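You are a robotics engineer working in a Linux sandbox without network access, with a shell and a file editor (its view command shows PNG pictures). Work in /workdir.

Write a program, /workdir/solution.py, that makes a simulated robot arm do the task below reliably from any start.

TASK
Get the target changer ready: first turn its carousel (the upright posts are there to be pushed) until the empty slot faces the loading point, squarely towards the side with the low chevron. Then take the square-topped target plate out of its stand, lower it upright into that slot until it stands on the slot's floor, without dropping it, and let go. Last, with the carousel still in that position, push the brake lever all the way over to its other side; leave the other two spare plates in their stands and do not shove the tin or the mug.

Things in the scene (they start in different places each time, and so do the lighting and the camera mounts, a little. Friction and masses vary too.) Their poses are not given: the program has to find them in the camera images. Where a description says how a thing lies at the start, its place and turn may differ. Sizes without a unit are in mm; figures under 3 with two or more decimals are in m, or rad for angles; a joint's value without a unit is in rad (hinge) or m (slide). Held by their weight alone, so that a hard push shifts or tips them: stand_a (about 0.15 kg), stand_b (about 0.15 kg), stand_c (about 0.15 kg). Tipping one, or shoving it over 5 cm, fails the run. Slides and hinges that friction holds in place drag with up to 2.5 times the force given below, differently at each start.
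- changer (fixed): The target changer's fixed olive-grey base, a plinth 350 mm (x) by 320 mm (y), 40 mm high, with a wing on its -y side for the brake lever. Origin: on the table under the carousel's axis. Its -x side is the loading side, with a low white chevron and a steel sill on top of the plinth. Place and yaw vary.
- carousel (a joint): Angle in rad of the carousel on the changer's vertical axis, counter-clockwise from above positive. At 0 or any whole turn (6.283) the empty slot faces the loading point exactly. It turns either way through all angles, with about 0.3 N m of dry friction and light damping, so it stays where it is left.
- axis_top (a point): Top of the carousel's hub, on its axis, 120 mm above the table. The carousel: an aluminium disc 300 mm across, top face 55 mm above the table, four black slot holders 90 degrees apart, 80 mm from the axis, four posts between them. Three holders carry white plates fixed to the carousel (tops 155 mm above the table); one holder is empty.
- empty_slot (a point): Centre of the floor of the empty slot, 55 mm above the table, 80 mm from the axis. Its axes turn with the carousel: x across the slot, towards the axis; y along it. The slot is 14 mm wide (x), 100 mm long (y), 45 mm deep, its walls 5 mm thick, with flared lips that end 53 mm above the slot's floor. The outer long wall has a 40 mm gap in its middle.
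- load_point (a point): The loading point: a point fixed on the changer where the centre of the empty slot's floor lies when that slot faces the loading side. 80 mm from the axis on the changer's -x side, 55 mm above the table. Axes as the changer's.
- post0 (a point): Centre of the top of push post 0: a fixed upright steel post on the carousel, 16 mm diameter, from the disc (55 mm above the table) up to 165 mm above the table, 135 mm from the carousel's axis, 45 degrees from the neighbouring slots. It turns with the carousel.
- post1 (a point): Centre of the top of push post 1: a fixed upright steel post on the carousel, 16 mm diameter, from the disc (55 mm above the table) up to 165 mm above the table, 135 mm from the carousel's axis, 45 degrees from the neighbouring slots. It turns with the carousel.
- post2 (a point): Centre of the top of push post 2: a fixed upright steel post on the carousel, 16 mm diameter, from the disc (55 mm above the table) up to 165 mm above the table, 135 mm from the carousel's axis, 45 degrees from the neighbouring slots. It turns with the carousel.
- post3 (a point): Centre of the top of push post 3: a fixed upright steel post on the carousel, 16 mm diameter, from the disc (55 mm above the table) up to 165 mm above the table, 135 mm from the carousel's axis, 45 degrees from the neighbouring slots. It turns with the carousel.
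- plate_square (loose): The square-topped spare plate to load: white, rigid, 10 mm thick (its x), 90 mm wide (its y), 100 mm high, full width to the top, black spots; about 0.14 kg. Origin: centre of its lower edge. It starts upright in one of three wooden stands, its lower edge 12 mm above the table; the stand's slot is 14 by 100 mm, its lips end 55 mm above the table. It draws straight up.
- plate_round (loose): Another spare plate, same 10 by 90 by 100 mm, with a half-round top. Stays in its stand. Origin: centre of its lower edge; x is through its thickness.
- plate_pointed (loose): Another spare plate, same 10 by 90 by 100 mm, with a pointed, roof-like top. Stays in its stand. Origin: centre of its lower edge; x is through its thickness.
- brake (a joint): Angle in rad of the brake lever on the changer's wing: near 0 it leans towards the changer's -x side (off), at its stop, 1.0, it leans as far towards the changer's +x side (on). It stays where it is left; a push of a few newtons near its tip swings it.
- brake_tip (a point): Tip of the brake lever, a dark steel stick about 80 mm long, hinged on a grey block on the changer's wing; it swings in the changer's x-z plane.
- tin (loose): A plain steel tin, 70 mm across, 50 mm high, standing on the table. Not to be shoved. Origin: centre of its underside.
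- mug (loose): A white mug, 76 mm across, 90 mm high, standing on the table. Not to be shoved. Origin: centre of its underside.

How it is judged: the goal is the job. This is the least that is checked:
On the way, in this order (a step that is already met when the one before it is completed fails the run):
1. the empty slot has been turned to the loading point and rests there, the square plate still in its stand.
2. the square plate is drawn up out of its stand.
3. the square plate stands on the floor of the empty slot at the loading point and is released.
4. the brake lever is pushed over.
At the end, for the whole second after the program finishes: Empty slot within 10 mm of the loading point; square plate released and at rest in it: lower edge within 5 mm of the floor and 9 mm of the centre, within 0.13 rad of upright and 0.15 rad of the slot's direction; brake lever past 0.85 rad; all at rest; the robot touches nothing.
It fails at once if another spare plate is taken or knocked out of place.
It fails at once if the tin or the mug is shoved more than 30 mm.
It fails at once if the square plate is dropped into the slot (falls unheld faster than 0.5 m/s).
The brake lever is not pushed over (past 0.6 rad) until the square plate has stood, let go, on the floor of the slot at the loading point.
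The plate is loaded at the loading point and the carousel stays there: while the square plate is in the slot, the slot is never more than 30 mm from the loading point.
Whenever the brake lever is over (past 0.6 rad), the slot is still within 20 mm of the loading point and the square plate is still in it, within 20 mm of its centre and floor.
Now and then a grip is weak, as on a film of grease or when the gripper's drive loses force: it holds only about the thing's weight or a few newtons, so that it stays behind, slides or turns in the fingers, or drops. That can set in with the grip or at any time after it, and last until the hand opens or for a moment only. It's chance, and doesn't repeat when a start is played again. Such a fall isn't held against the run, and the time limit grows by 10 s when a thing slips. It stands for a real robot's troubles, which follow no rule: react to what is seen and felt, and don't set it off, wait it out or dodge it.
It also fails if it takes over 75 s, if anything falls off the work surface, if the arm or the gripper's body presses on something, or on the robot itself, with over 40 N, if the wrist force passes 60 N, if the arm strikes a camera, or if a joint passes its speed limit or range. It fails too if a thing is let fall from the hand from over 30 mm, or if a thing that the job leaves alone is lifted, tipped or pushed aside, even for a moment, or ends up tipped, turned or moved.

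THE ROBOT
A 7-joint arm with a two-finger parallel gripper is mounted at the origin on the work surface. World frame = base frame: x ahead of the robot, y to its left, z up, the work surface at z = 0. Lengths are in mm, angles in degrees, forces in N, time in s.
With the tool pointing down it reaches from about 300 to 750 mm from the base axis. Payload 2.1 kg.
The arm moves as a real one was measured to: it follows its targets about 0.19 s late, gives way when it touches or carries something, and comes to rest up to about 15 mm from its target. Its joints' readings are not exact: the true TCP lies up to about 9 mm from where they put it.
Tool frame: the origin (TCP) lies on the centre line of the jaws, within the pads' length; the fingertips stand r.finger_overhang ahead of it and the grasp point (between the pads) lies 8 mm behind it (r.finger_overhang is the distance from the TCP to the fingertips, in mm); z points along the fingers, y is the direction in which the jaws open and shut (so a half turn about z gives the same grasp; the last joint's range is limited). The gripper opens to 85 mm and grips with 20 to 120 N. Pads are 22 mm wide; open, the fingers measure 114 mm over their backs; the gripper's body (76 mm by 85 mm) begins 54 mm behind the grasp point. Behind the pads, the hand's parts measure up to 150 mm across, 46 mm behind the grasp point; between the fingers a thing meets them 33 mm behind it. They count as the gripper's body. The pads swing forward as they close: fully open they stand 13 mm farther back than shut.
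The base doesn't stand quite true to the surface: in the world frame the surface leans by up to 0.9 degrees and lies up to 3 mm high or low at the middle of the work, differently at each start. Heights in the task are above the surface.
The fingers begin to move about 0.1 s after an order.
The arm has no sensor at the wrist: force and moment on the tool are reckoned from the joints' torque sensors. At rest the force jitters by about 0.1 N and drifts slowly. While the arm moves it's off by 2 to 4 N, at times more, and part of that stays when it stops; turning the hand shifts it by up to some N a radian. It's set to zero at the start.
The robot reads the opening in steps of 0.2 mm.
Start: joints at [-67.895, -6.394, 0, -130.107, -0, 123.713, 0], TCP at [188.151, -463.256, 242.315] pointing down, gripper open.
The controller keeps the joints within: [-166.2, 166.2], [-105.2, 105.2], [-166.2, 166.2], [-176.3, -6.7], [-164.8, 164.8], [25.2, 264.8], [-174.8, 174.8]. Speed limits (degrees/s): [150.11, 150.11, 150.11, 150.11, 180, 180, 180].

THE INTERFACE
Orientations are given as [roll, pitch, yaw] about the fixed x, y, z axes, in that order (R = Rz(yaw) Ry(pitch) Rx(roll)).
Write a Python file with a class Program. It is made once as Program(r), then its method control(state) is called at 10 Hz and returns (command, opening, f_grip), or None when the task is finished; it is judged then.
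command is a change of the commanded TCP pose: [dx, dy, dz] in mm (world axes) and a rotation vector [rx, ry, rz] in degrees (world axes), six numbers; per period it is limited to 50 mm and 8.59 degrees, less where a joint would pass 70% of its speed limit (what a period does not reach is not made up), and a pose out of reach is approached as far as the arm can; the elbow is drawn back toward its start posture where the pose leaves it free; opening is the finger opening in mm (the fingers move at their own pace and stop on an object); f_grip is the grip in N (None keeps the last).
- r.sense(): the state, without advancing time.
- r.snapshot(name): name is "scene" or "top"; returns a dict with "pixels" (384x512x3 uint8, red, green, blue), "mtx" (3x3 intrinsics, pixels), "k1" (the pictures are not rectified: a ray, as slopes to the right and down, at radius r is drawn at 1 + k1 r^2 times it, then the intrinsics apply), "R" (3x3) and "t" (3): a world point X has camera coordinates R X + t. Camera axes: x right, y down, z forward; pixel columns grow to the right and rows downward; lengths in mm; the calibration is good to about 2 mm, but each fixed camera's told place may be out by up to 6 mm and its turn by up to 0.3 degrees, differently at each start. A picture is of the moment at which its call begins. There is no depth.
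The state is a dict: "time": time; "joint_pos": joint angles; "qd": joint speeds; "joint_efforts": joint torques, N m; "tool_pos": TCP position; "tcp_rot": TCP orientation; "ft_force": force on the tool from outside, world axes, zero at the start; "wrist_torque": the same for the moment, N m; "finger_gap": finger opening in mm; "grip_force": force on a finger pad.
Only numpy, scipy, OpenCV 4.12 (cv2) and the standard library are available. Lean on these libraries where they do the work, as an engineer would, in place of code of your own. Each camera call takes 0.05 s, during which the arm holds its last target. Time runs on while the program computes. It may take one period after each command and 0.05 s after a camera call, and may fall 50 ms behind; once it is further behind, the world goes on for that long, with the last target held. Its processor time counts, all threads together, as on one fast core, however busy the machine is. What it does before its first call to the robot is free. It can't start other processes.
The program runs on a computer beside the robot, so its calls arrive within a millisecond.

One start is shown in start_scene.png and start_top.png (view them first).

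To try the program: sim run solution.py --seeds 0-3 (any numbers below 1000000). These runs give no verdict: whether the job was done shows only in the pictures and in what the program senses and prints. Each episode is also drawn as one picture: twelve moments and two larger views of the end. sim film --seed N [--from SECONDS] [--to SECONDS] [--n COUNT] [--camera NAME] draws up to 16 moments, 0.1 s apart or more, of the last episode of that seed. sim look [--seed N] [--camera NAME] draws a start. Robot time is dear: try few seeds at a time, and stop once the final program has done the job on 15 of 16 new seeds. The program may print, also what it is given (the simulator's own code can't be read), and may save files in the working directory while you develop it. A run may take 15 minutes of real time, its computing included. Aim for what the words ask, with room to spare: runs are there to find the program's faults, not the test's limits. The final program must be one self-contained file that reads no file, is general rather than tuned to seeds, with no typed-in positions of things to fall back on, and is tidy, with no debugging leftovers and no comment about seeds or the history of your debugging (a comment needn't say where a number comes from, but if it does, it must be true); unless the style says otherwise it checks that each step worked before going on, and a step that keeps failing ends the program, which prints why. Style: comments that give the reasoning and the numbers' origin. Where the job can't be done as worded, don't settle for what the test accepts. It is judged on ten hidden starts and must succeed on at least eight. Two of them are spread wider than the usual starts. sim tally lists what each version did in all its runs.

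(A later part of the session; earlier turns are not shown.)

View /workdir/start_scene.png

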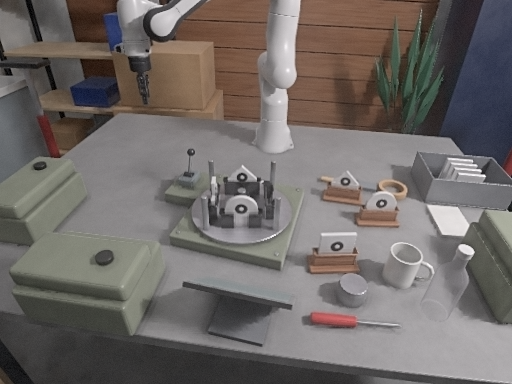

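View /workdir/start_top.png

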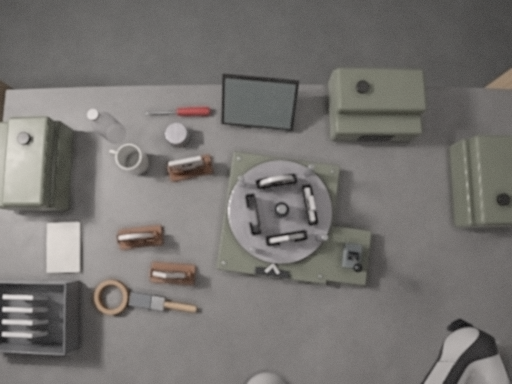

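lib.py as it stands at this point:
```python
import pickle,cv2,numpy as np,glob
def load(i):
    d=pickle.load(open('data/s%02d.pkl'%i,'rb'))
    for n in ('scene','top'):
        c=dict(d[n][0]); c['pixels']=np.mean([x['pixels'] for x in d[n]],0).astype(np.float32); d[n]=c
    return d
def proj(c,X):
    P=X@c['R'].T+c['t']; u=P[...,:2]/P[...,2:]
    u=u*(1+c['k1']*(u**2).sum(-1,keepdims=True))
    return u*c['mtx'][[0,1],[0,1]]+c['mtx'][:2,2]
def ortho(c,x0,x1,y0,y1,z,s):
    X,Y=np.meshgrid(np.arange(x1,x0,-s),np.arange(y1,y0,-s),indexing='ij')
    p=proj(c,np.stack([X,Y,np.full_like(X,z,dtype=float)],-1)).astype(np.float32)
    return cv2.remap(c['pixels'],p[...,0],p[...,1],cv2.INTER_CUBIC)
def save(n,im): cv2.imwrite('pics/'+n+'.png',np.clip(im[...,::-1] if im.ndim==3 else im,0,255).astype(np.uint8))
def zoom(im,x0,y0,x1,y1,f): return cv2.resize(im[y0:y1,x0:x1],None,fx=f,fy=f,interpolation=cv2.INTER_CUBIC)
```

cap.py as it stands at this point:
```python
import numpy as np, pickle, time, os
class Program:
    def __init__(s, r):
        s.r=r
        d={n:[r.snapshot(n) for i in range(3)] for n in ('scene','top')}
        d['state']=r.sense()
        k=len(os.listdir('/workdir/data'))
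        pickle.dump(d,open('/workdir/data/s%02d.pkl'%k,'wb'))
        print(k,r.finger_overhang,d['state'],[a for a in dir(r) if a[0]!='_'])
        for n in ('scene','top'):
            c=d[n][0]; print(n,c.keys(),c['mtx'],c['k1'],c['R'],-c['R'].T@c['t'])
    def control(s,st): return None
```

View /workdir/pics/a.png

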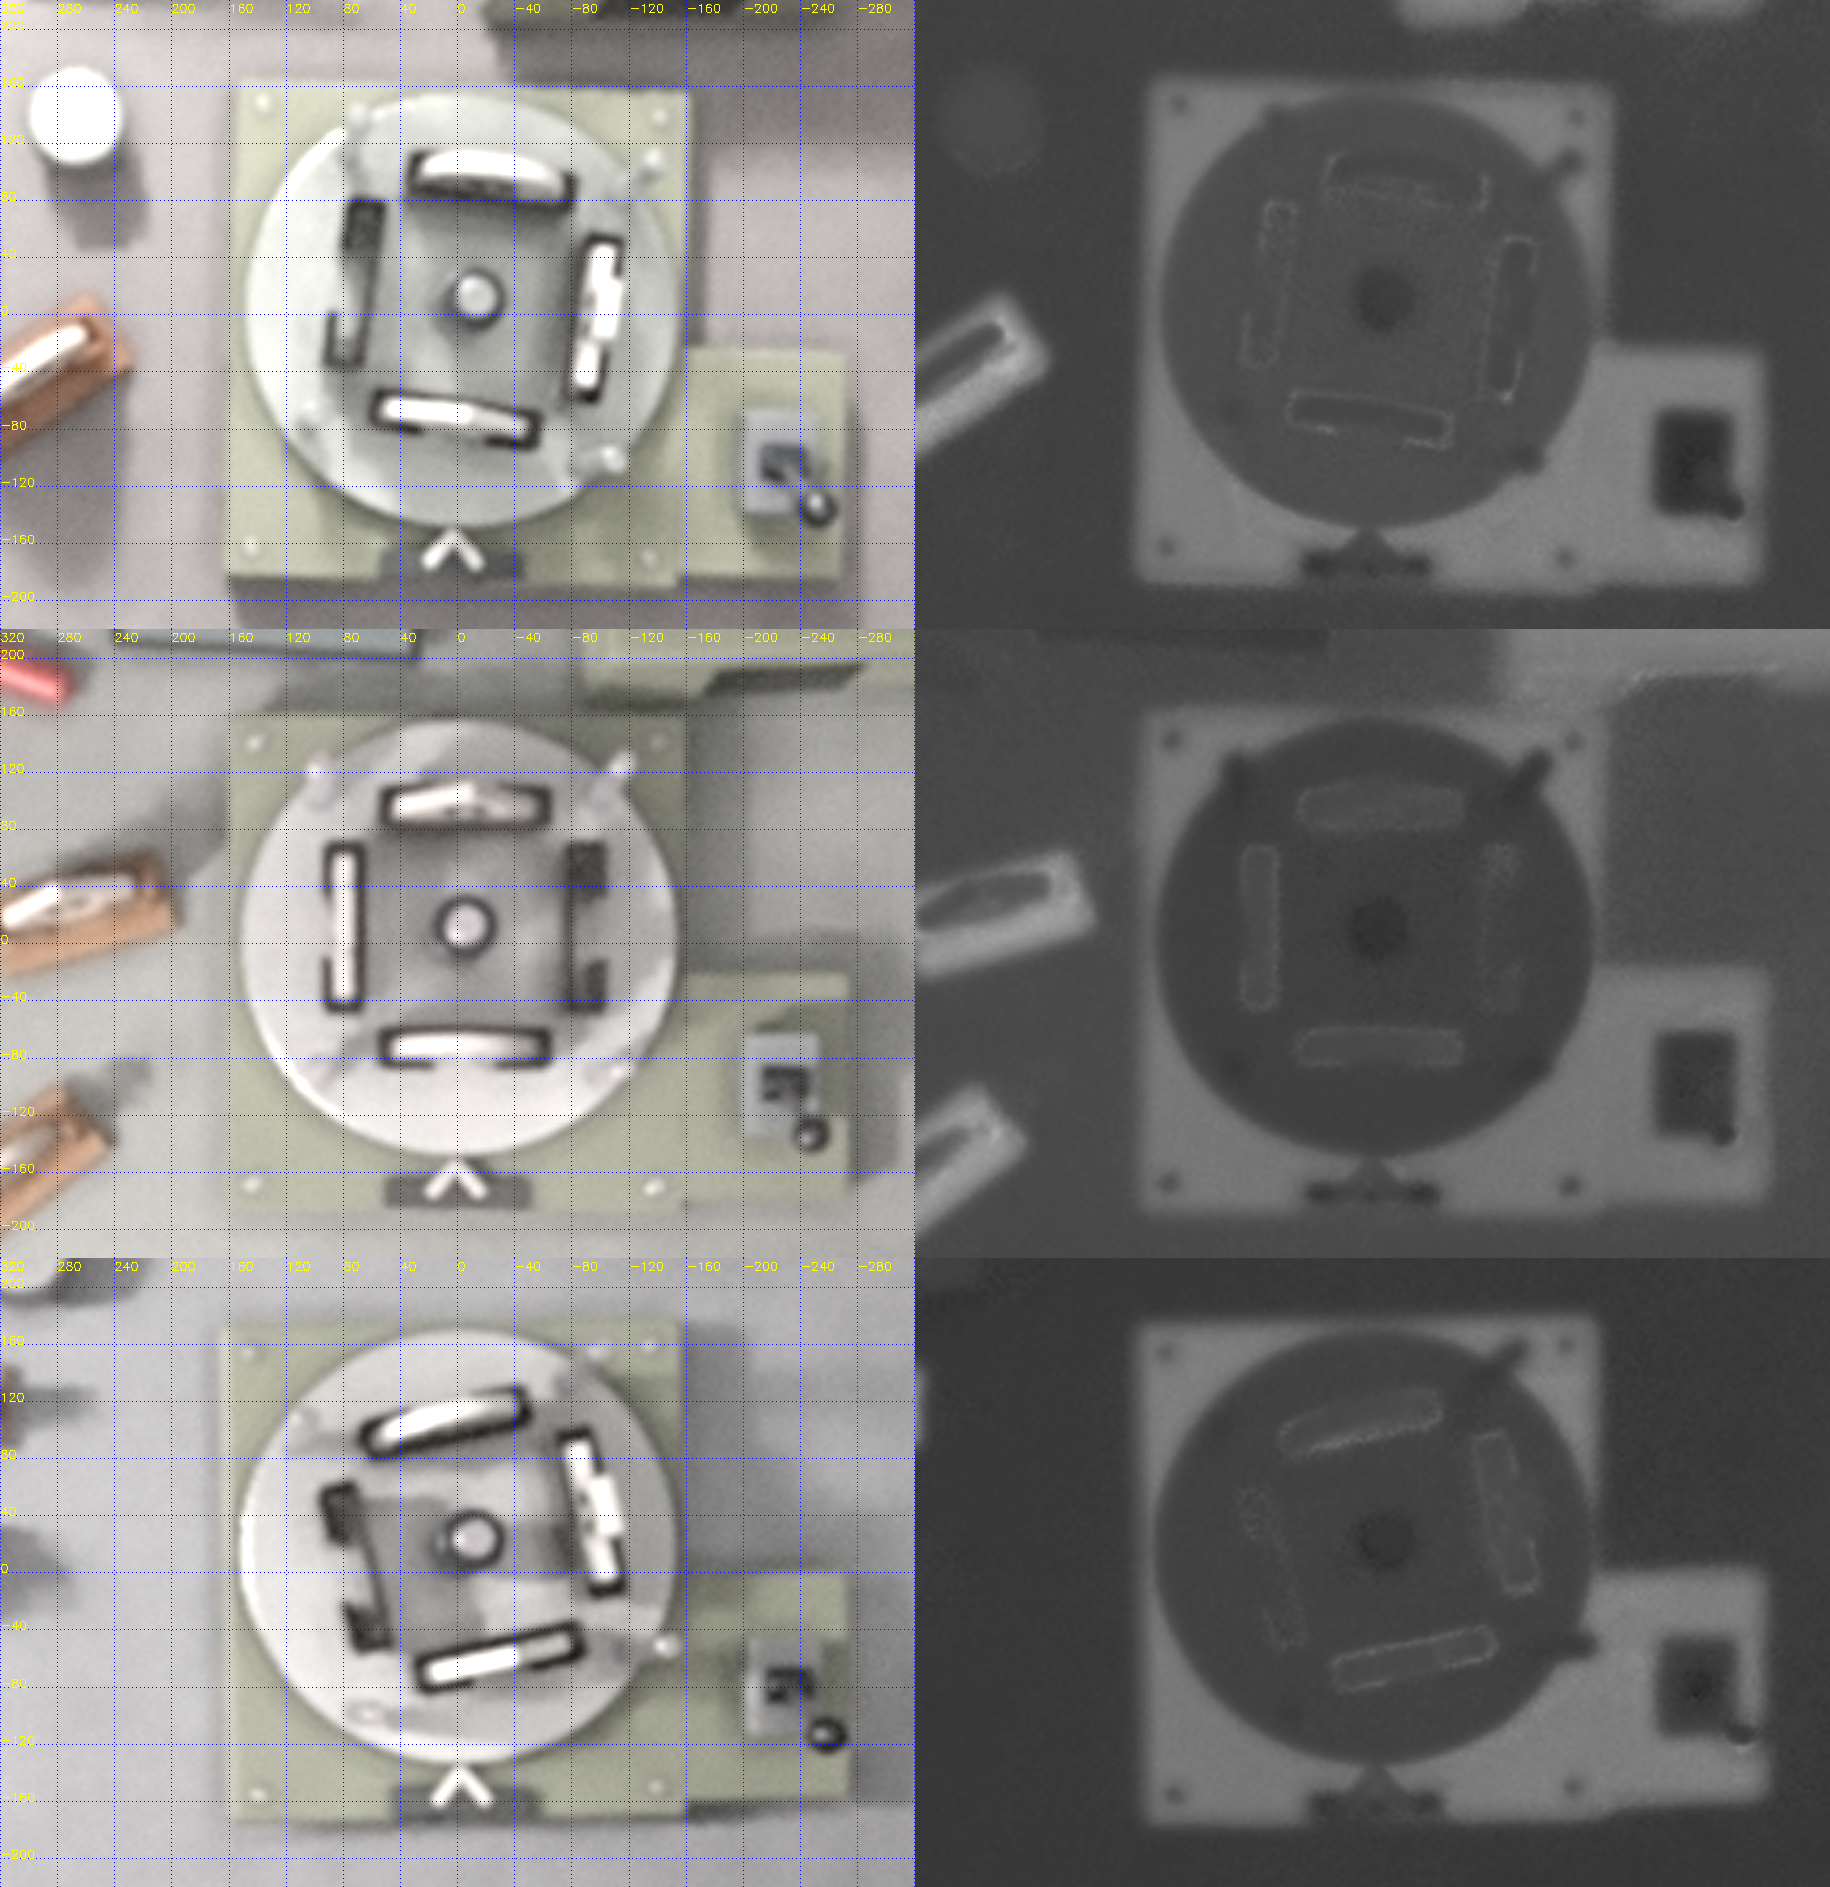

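```bash
cd /workdir; cat > vis.py <<'E'
import cv2
import numpy as np
from scipy.ndimage import map_coordinates
from scipy.spatial.transform import Rotation

cv2.setNumThreads(1)

# ---------------------------------------------------------------- geometry helpers


def wrap(deg, period=360.0):
    return (deg + period / 2) % period - period / 2


def heading(deg):
    return np.array([np.cos(np.radians(deg)), np.sin(np.radians(deg)), 0.0])


def rot_z(deg):
    return np.column_stack([heading(deg), heading(deg + 90), [0, 0, 1]])


def place(pose, points):
    """Points of a thing standing at pose = (x, y, z, yaw), in the frame the pose is given in."""
    return np.asarray(points, float) @ rot_z(pose[3]).T + pose[:3]


# ---------------------------------------------------------------- pictures


class View:
    """One camera's picture (the mean of a few frames) with its calibration."""

    def __init__(self, shots):
        self.K, self.k1, self.R, self.t = (shots[0][k] for k in ("mtx", "k1", "R", "t"))
        self.eye = -self.R.T @ self.t
        red, green, blue = np.mean([s["pixels"] for s in shots], 0, dtype=np.float32).transpose(2, 0, 1)
        self.grey = (red + green + blue) / 3
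        # Colour differences carry little noise and, divided by brightness, ignore shadows.
        self.olive = (np.minimum(green - blue, 2 * green - red - blue)) / (self.grey + 5)
        self.orange = (red - green) / (self.grey + 5)
        self.channels = np.dstack([self.grey, 3 * (green - blue), 3 * (red - green)])

    def project(self, points):
        cam = points @ self.R.T + self.t
        ray = cam[..., :2] / cam[..., 2:]
        ray = ray * (1 + self.k1 * (ray ** 2).sum(-1, keepdims=True))
        return ray * self.K[[0, 1], [0, 1]] + self.K[:2, 2]

    def sample(self, image, points):
        px = self.project(points)
        return map_coordinates(image, [px[..., 1], px[..., 0]], order=1, mode="nearest")


def match_on_table(view, image, z, shape, half, cell, yaws):
    """Slide and turn the template shape(x, y) over the plane at height z, within the arm's reach.

    Returns, for every place, the best score and the pose that gives it."""
    xs, ys = np.arange(150, 950, cell), np.arange(-600, 650, cell)
    grid = np.stack(np.meshgrid(xs, ys, [z], indexing="ij"), -1)[:, :, 0].astype(float)
    plan = view.sample(image, grid)
    n = int(half / cell)
    offsets = np.dstack([*np.mgrid[-n:n + 1, -n:n + 1] * cell, np.zeros((2 * n + 1,) * 2)])
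    scores = []
    for yaw in yaws:
        local = offsets @ rot_z(yaw)
        scores.append(cv2.matchTemplate(plan, shape(local[..., 0], local[..., 1]).astype(np.float32), cv2.TM_CCORR))
    centres = grid[n:-n, n:-n] * [1, 1, 0]
    return np.max(scores, 0).ravel(), np.dstack([centres, yaws[np.argmax(scores, 0)]]).reshape(-1, 4)


# ---------------------------------------------------------------- models and their fitting


def solid(name, layer, ring_a, ring_b, yaw=0.0):
    """Faces of the convex solid between two rings of points.

    Faces of one name that look the same way share a colour. Layers count upwards: as both
    cameras look down, painting layer by layer hides what is hidden."""
    a, b = (np.asarray(r, float) @ rot_z(yaw).T for r in (ring_a, ring_b))
    middle = (a.mean(0) + b.mean(0)) / 2
    faces = []
    for poly in [a, b] + [np.array([a[i - 1], a[i], b[i], b[i - 1]]) for i in range(len(a))]:
        normal = np.cross(poly[1] - poly[0], poly[2] - poly[0])
        normal *= np.sign(normal @ (poly.mean(0) - middle)) / np.linalg.norm(normal)
        faces.append((poly, normal, layer, (name, *np.rint(1.2 * normal).astype(int))))
    return faces


def rectangle(x0, x1, y0, y1, z):
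    return [(x0, y0, z), (x1, y0, z), (x1, y1, z), (x0, y1, z)]


def box(name, layer, x0, x1, y0, y1, z0, z1, yaw=0.0):
    return solid(name, layer, rectangle(x0, x1, y0, y1, z0), rectangle(x0, x1, y0, y1, z1), yaw)


def cylinder(name, layer, x, y, radius, z0, z1, sides=12, yaw=0.0):
    ring = np.array([radius * heading(a) for a in np.arange(sides) * 360 / sides])
    return solid(name, layer, ring + [x, y, z0], ring + [x, y, z1], yaw)


def slab(name, layer, outline, x, z, half=5.0, yaw=0.0):
    """An upright plate with the outline (y, height), its lower edge's centre at (x, 0, z)."""
    return solid(name, layer, *([(x + s, y, z + h) for y, h in outline] for s in (-half, half)), yaw)


class Model:
    def __init__(self, faces):
        polys, normals, layers, paints = zip(*faces)
        self.points = np.vstack(polys)
        self.ends = np.cumsum([0] + [len(p) for p in polys])
        self.centres = np.array([p.mean(0) for p in polys])
        self.normals = np.array(normals)
        self.rank = 2 * np.array(layers) + (self.normals[:, 2] > 0.99)
        names = sorted(set(paints))
        self.paints = [1 + names.index(p) for p in paints]
        self.count = 1 + len(names)


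class Match:
    """Compares drawings of a model with one picture.

    Both are band-passed, which keeps edges and drops shading, and every face's colour is solved
    for by least squares, so nothing depends on the lighting or on what lies behind."""

    FINE = 4  # drawn at 4 x 4 points per pixel

    def __init__(self, view, model, frame, blur, weights=(1, 1, 1)):
        self.view, self.model, self.blur = view, model, blur
        R, t = frame
        px = view.project(model.points @ R.T + t)
        size = np.array(view.grey.shape[::-1])
        self.lo = np.clip(px.min(0) - 7, 0, size - 8).astype(int)
        hi = np.clip(px.max(0) + 8, self.lo + 8, size).astype(int)
        self.w, self.h = hi - self.lo
        crop = view.channels[self.lo[1]:hi[1], self.lo[0]:hi[0]] * np.float32(weights)
        self.seen = self.band(crop)
        self.weight = np.ones((len(self.seen), 1), np.float32)
        rows, cols = np.indices((self.h * self.FINE, self.w * self.FINE)) // self.FINE
        self.cell = (rows * self.w + cols) * model.count

    @staticmethod
    def band(image):
        return (image - cv2.GaussianBlur(image, (9, 9), 2.0)).reshape(-1, image.shape[2])

    def labels(self, frame):
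        R, t = frame
        m = self.model
        px = (self.view.project(m.points @ R.T + t) - self.lo + 0.5) * self.FINE - 0.5
        px = np.rint(px * 16).astype(np.int32)
        to_eye = (self.view.eye - t) @ R - m.centres
        facing = (to_eye * m.normals).sum(1) > 0
        labels = np.zeros(self.cell.shape, np.uint8)
        for i in np.lexsort((-(to_eye ** 2).sum(1), m.rank)):
            if facing[i]:
                cv2.fillConvexPoly(labels, px[m.ends[i]:m.ends[i + 1]], m.paints[i], cv2.LINE_8, 4)
        return labels

    def soften(self, image):
        return self.band(cv2.GaussianBlur(image, (5, 5), self.blur))

    def residual(self, frame):
        """Solve for the colours at this pose; return the picture less the drawing."""
        n = self.model.count
        cover = np.bincount((self.cell + self.labels(frame)).ravel(), minlength=self.h * self.w * n)
        cover = self.soften(cover.reshape(self.h, self.w, n).astype(np.float32) / self.FINE ** 2)
        weighted = cover * self.weight
        self.colours = np.linalg.solve(weighted.T @ cover + np.float32(0.02) * np.eye(n, dtype=np.float32),
                                       weighted.T @ self.seen)
        error = self.seen - cover @ self.colours
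        # Cauchy weights: glints, shadows' edges and neighbours are not in the model.
        misfit = (error ** 2).sum(1, keepdims=True) / 10.0 ** 2
        self.weight = 1 / (1 + misfit)
        self.cost = np.log1p(misfit).sum()
        self.blank_cost = np.log1p((self.seen ** 2).sum(1) / 10.0 ** 2).sum()
        return error

    def drawing(self, frame):
        table = np.zeros((256, 1, 3), np.float32)
        table[:len(self.colours), 0] = self.colours
        fine = cv2.LUT(cv2.cvtColor(self.labels(frame), cv2.COLOR_GRAY2BGR), table)
        return self.soften(cv2.resize(fine, (self.w, self.h), interpolation=cv2.INTER_AREA))

    def refine(self, frame_of, start, steps, rounds=5):
        """Gauss-Newton on the parameters; steps are about half a pixel's worth of each."""
        params, steps = np.array(start, float), np.array(steps, float)
        for _ in range(rounds):
            error = self.residual(frame_of(params))
            root = np.sqrt(self.weight)
            slopes = np.array([((self.drawing(frame_of(params + d)) - self.drawing(frame_of(params - d))) * root).ravel()
                               for d in np.diag(steps)]) / 2
            move = np.linalg.solve(slopes @ slopes.T + np.eye(len(steps)), slopes @ (error * root).ravel())
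            params += np.clip(1.3 * move, -2.5, 2.5) * steps
            if np.abs(move).max() < 0.08:
                break
        self.residual(frame_of(params))
        return params


def upright(pose):
    return rot_z(pose[3]), np.asarray(pose[:3], float)
E
cat > mod.py <<'E'
from vis import *
def outline(kind,h0,sh=55):
    top={'square':[(45,100),(-45,100)],'round':[(45*np.cos(a),55+45*np.sin(a)) for a in np.linspace(0,np.pi,13)],'pointed':[(45,sh),(0,100),(-45,sh)]}[kind]
    return [(-45,h0),(45,h0)]+top
def stand(kind,bx=28,by=60,bz=12,wx=12,wy=55,lx=13,ly=56,rz=66,ro=15,ri=6,sh=55):
    f=box('base',0,-bx,bx,-by,by,0,bz)+box('wall',1,-wx,wx,-wy,wy,bz,47)
    f+=solid('lip',2,rectangle(-wx,wx,-wy,wy,47),rectangle(-lx,lx,-ly,ly,55))+box('gap',3,-9,9,-52,52,54.9,55)
    f+=slab('plate',4,outline(kind,42,sh),0,12)
    c=lambda r:[(r*np.cos(a),rz+r*np.sin(a)) for a in np.arange(12)*np.pi/6]
    for n,l,r in (('ring',5,ro),('eye',6,ri)): f+=slab(n,l,c(r),0,12,5.1)[:2]
    return Model(f)
def changer(x0=-190,x1=160,wy=-270,wx0=-180,wx1=-30,wz=40,bx=-105,by=-215,bhx=35,bhy=25,bz=60):
    f=box('base',1,x0,x1,-160,160,0,40)+box('base',0,wx0,wx1,wy,-160,0,wz)+box('block',2,bx-bhx,bx+bhx,by-bhy,by+bhy,40,bz)
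    f+=box('sill',2,-188,-168,-50,50,40,43)+cylinder('disc',3,0,0,150,45,55,48)
    return Model(f)
def carousel(lx=14,ly=57,hr=20,hz=110,cr=12,tw=18,tz=60,loaded=False):
    f=[]
    for k,kind in enumerate(['square' if loaded else None,'pointed','tab','round']):
        y=90*k
        for l,z0,z1,ox,oy in((1,55,100,12,55),(2,100,108,lx,ly)):
            for b in [(-73,-80+ox,-oy,oy),(-80-ox,-87,-oy,-20),(-80-ox,-87,20,oy),(-87,-73,-oy,-50),(-87,-73,50,oy)]:
                f+=box('holder',l,*b,z0,z1,y)
            if kind: f+=box('low',l,-85,-75,-45,45,z0,z1,y)
        if kind=='tab': f+=box(kind,3,-85,-75,-45,45,108,55+tz,y)+box(kind,4,-85,-75,-tw,tw,55+tz,155,y)
        elif kind: f+=slab(kind,3,outline(kind,53),-80,55,yaw=y)
        f+=cylinder('post',3,135,0,8,55,165,8,y+45)
    f+=cylinder('hub',1,0,0,hr,55,hz)+cylinder('cap',2,0,0,cr,hz,120)
    return Model(f)
def sh_changer(x,y):
    inside=((x>-190)&(x<160)&(abs(y)<160)|(x>-180)&(x<-30)&(y>-270)&(y<0))
    near=((x>-210)&(x<180)&(abs(y)<180)|(x>-200)&(x<-10)&(y>-290)&(y<0))
    g=inside&(np.hypot(x,y)>150)
    return np.where(near,g-g[near].mean(),0)
def sh_stand(x,y):
    i=(abs(x)<28)&(abs(y)<60); n=(abs(x)<38)&(abs(y)<70)
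    return (i/i.sum()-.7*(n&~i)/(n&~i).sum())
E
cat > t1.py <<'E'
import os; os.environ['OPENBLAS_NUM_THREADS']='1'
from mod import *
from lib import save
import pickle,time
np.set_printoptions(precision=1,suppress=True,linewidth=200)
def views(i):
    d=pickle.load(open('data/s%02d.pkl'%i,'rb')); return View(d['top']),View(d['scene'])
def show(m,fr,f=5):
    e=m.residual(fr); r=lambda a:cv2.resize(a.reshape(m.h,m.w,3)*2.5+128,None,fx=f,fy=f,interpolation=cv2.INTER_CUBIC)
    return np.hstack([r(m.seen),r(m.seen-e),r(e)])
def tile(ims,n):
    H=max(i.shape[0] for i in ims);W=max(i.shape[1] for i in ims)
    ims=[np.pad(i,((0,H-i.shape[0]),(0,W-i.shape[1]),(0,0))) for i in ims]
    while len(ims)%n: ims.append(ims[0]*0)
    return np.vstack([np.hstack(ims[i:i+n]) for i in range(0,len(ims),n)])
xy=lambda p:upright([p[0],p[1],0,p[2]])
if __name__=='__main__':
  CH=changer();CA=carousel();ST={k:stand(k) for k in('square','round','pointed')}
  res=[];ims=[];im2=[]
  for i in range(12):
    T,S=views(i);t0=time.time()
    sc,po=match_on_table(T,T.olive,40,sh_changer,340,8,np.arange(-60,61,4.));p=po[sc.argmax()];t1=time.time()
    m=Match(T,CH,upright(p),.9,(.15,1.5,1)); q=m.refine(xy,p[[0,1,3]],[1.5,1.5,.5],8);t2=time.time()
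    t=np.linspace(-1,1,20);H=np.r_[np.c_[t*0+69,t*52,t*0+104],np.c_[t*10+80,t*0+55,t*0+104],np.c_[t*10+80,t*0-55,t*0+104]]
    an=np.arange(0,360,1.5); dark=np.array([T.sample(T.grey,place([q[0],q[1],0,a],H)).mean() for a in an]).reshape(4,-1).sum(0); a=an[dark.argmin()]
    mc=Match(T,CA,xy([q[0],q[1],a]),.9); cs=[]
    for k in range(4): mc.weight[:]=1; mc.residual(xy([q[0],q[1],a+90*k])); cs.append(mc.cost)
    c=mc.refine(xy,[q[0],q[1],a+90*np.argmin(cs)],[1.5,1.5,1]);t3=time.time()
    print(i,p,q,c,np.array(cs),'%.2f %.2f %.2f'%(t1-t0,t2-t1,t3-t2))
    if i in(1,6): ims+=[show(m,xy(q),3),show(mc,xy(c))]
    sc,po=match_on_table(T,T.orange,25,sh_stand,80,4,np.arange(-90,90,6.)); st=[]
    for k in range(5):
        j=sc.argmax();p=po[j];s=sc[j];l=(po[:,:3]-p[:3])@rot_z(p[3]);sc[(abs(l[:,0])<50)&(abs(l[:,1])<90)]=-1
        if k>2: print('   other',p,round(s,3));continue
        o=[]
        for kind,M in ST.items():
            m=Match(T,M,upright(p),.9);u=m.refine(xy,p[[0,1,3]],[1.5,1.5,2])
            ms=Match(S,M,xy(u),.5);v=ms.refine(lambda d:xy([u[0]+d[0],u[1]+d[1],u[2]]),[0,0],[2.5,1.5],8)
            o.append((m.cost+ms.cost,kind,u,v,m.cost-m.blank_cost,ms.cost-ms.blank_cost,m,ms))
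        b=min(o,key=lambda x:x[4]+x[5]);print('  ',p,round(s,3),b[1],b[2],b[3],np.array([x[4] for x in o]),np.array([x[5] for x in o]));st.append(b[1:4])
        if i in(1,4,6): im2+=[show(b[6],xy(b[2])),show(b[7],xy(b[2]+np.r_[b[3],0]))]
    print('   %.2f'%(time.time()-t3));res.append((q,c,st))
  save('a',tile(ims,1));save('b',tile(im2,2));pickle.dump(res,open('res.pkl','wb'))
E
python3 t1.py
```

View /workdir/pics/a.png

View /workdir/pics/b.png

```text
0 [ 550. -152.    0.   -8.] [ 552.1 -152.    -7.3] [ 552.1 -152.8  258.2] [3597.2 3587.5 3290.3 3692.7] 0.03 0.13 0.10
   [862. 240.   0.   0.] 0.324 round [865.4 239.7  -4.3] [ 0.3 -0.2] [-315.2 -314.7 -292. ] [-113.4 -117.3 -123.7]
   [630. 168.   0.  24.] 0.164 round [630.7 171.5  23.7] [-6.1  2.2] [-234.4 -232.7 -213.2] [-453.9 -605.  -244. ]
   [458. 192.   0. -30.] 0.156 round [459.8 197.1 -28.7] [-10.2   0.3] [-540.2 -537.9 -490.2] [-143.8 -284.9  -89.5]
   other [542. 316.   0.  -6.] 0.143
   other [406. 472.   0. -90.] 0.087
   0.33
1 [ 542. -168.    0.   -4.] [ 543.9 -166.4   -2.6] [ 545.1 -166.2  260. ] [3099.1 3247.8 2776.5 3365.7] 0.03 0.13 0.10
   [810. 224.   0.   0.] 0.285 round [806.9 223.   -8.8] [-1.1  0.8] [-368.7 -396.4 -348.4] [-217.2 -229.1 -201.8]
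   [570. 232.   0.   0.] 0.152 round [568.2 231.6   2.1] [7.2 1.3] [-116.2 -117.5 -107.3] [-104.2 -132.  -105.7]
   [514. 420.   0. -12.] 0.137 pointed [514.9 422.4 -10.1] [3.9 0.8] [-510.4 -495.  -434.1] [-296.3 -305.7 -529.7]
   other [490. 116.   0.  36.] 0.125
   other [758. 196.   0. -90.] 0.087
   0.34
2 [ 542. -224.    0.  -12.] [ 540.1 -222.7  -11.2] [ 539.7 -222.8  196.7] [3270.1 3068.  2762.4 3228.7] 0.03 0.11 0.10
   [778. 244.   0. -24.] 0.269 round [775.9 243.6 -22.7] [-3.2  0.7] [-366.1 -388.  -358.1] [-268.9 -274.4 -256. ]
   [502. 376.   0.  12.] 0.152 round [502.5 380.3   5.8] [-2.6  0.5] [-262.8 -297.5 -278.1] [-237.9 -235.5 -249.5]
   [538. 220.   0.   0.] 0.135 square [540.2 221.3  -5.9] [6. 2.] [-193.5 -175.1 -112.1] [-730.7 -574.4 -441. ]
   other [454. 164.   0.  -6.] 0.123
   other [386. 452.   0. -90.] 0.078
   0.35
3 [ 526. -192.    0.    0.] [ 524.3 -192.1    1.5] [ 523.2 -192.1  283. ] [3268.2 3063.5 3270.1 2897.9] 0.03 0.11 0.11
   [818. 212.   0.   0.] 0.294 round [813.1 210.   -9.3] [5.1 1.7] [-306.7 -354.6 -276.8] [-325.9 -338.9 -336.6]
   [482. 348.   0.  36.] 0.126 square [479.5 353.4  26.7] [5.8 4.1] [-130.1  -89.8  -50.2] [-194.1 -121.4  -71.2]
   [502. 204.   0.  48.] 0.12 round [502.6 204.5  39.3] [-0.2  0.5] [-70.6 -75.9 -39.8] [-54.6 -58.1 -64.1]
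   other [618. 180.   0.  12.] 0.118
   other [354. 492.   0. -90.] 0.071
   0.36
4 [ 518. -176.    0.    4.] [ 518.6 -175.5    5.8] [ 519.4 -175.3  134.5] [3730.9 3440.5 3643.2 3730.2] 0.03 0.13 0.12
   [822. 244.   0.   0.] 0.305 round [817.9 242.   -6.7] [5.1 0.4] [-239.4 -300.7 -256.1] [-283.4 -280.8 -269.4]
   [494. 416.   0.  12.] 0.145 round [496.4 423.7   8.5] [2.9 3.2] [-298.2 -373.5 -271.3] [-297.5 -363.1 -299.8]
   [538. 244.   0.  12.] 0.142 square [537.8 245.1   0.2] [1.5 3.1] [-153.5 -130.4 -120.4] [-260.8 -152.5  -86.5]
   other [630. 196.   0.   0.] 0.138
   other [334. 500.   0. -90.] 0.073
   0.33
5 [ 534. -232.    0.    4.] [ 531.8 -233.7    5.7] [ 531.5 -235.4  116.7] [3821.5 3563.5 3900.1 3931.3] 0.03 0.10 0.12
   [782. 204.   0.   0.] 0.294 square [778.3 202.5 -14.3] [ 4.6 -1.6] [-374.5 -361.1 -240.4] [-358.1 -320.8 -237.4]
   [650. 276.   0.  12.] 0.138 round [650.1 276.1   5.6] [2.2 2.3] [-187.1 -188.  -152.5] [-229.1 -281.  -210.6]
   [502. 380.   0.  18.] 0.113 pointed [506.8 380.4   7.1] [3.2 0.2] [ -51.3 -125.8 -163.6] [ -92.4 -133.7 -220. ]
   other [446. 252.   0.  30.] 0.113
   other [730. 176.   0. -90.] 0.092
   0.35
6 [ 590. -104.    0.   -4.] [ 589.  -101.4   -2.2] [ 590.2 -101.2   87.6] [1927.6 2146.1 2234.2 2234.3] 0.03 0.08 0.08
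   [798. 212.   0. -24.] 0.237 square [796.8 212.7 -22.1] [4.2 0.2] [-364.8 -359.6 -328.4] [-164.2 -169.  -167.3]
   [378. 364.   0.  18.] 0.128 square [378.6 369.1  21.1] [-3.3  5.9] [-514.6 -489.  -383.6] [-558.5 -439.9 -400.1]
   [438. 204.   0.  48.] 0.111 square [437.7 205.3  36.5] [-1.   4.1] [-145.3 -112.9 -104.8] [-173.5 -151.1 -145.2]
   other [614. 152.   0.  30.] 0.106
   other [242. 496.   0. -90.] 0.071
   0.37
7 [ 558. -192.    0.   -8.] [ 553.8 -188.9   -7.1] [ 552.6 -189.8  115.1] [4010.8 3679.2 3854.1 4064. ] 0.03 0.12 0.13
   [766. 208.   0. -24.] 0.297 round [764.6 206.3 -27. ] [ 0.1 -0. ] [-398.6 -425.3 -389.6] [-184.7 -187.9 -166.3]
   [526. 340.   0.  36.] 0.133 pointed [530.1 341.7  28.5] [1.3 2. ] [ -98.3 -140.9 -142.3] [ -92.6 -166.8 -205.7]
   [554. 116.   0.  18.] 0.126 square [554.2 117.    7.2] [-6.6  3.7] [-171.3 -144.2  -99.8] [-239.3 -243.  -126.7]
   other [462. 236.   0.   0.] 0.119
   other [802. 164.   0.  66.] 0.071
   0.32
8 [ 558. -168.    0.    0.] [ 560.9 -171.5   -0.5] [ 561.1 -170.9  300.6] [3984.5 3862.7 3949.8 3675.9] 0.03 0.09 0.13
   [850. 216.   0.   0.] 0.315 pointed [850.5 213.9 -13.5] [5.1 2.6] [-256.7 -280.4 -294.7] [ -45.   -48.1 -114.6]
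   [502. 460.   0.  30.] 0.149 square [500.5 462.8  27.4] [ 5.2 -1.4] [-241.6 -209.  -183.9] [-100.2 -103.6  -89.9]
   [466. 216.   0.  24.] 0.122 pointed [465.8 222.8  21.5] [-1.5 -0.1] [-321.7 -370.5 -489.3] [-226.7 -234.3 -232.6]
   other [630. 220.   0.   0.] 0.122
   other [798. 188.   0. -90.] 0.096
   0.35
9 [ 566. -144.    0.    4.] [ 563.4 -144.1    5.4] [ 564.  -143.4  270.4] [2635.1 2446.5 2571.1 2168.5] 0.03 0.12 0.08
   [850. 256.   0.   0.] 0.282 pointed [849.1 254.9  -0.7] [-0.1  0.1] [-213.  -189.1 -203.2] [-367.5 -371.4 -395. ]
   [490. 384.   0.  -6.] 0.133 square [492.3 388.1  -6.2] [-4.9  2.3] [-376.9 -383.1 -330.1] [-319.1 -304.7 -279. ]
   [562. 228.   0.   0.] 0.13 round [560.8 230.9  -6.4] [5.  1.6] [ -93.8 -118.4  -88.7] [-463.5 -478.3 -424.7]
   other [466. 208.   0. -18.] 0.129
   other [362. 480.   0. -90.] 0.079
   0.26
10 [542. -72.   0.  -8.] [542.7 -71.9  -9.7] [543.6 -72.6 173.3] [2598.8 2420.2 2666.6 2644.6] 0.03 0.14 0.09
   [842. 244.   0.   0.] 0.271 round [838.5 242.3  -9.7] [0.3 0.6] [-281.2 -296.1 -249.3] [-157.1 -199.1 -140.8]
   [718. 264.   0.  12.] 0.136 pointed [719.7 264.9   6.6] [4.3 2. ] [-135.7 -151.3 -138.6] [-278.2 -265.9 -316. ]
   [546. 304.   0.  30.] 0.12 square [546.1 305.8  21.9] [-5.   4.3] [-148.1 -143.5 -125.9] [-290.8 -235.4 -192.1]
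   other [426. 308.   0.  12.] 0.116
   other [790. 216.   0. -90.] 0.079
   0.33
11 [ 590. -120.    0.   12.] [ 585.7 -116.6   13.9] [ 585.5 -116.2  112.7] [3476.9 2918.1 3295.5 3493.1] 0.03 0.14 0.08
   [538. 332.   0.  30.] 0.171 square [537.7 334.1  26.4] [5.6 3.1] [-219.4 -205.9 -170.6] [-180.9 -158.8 -172.9]
   [418. 240.   0.  12.] 0.149 pointed [417.1 248.2  14.7] [0.6 2. ] [-409.5 -432.5 -488.1] [-207.2 -240.8 -312.3]
   [546. 156.   0.  -6.] 0.145 round [549.3 160.4  -5.9] [-2.3 -0.6] [-390.8 -432.1 -431. ] [-296.3 -353.5 -289.2]
   other [866. 340.   0.  48.] 0.127
   other [350. 424.   0. -90.] 0.078
   0.31
```

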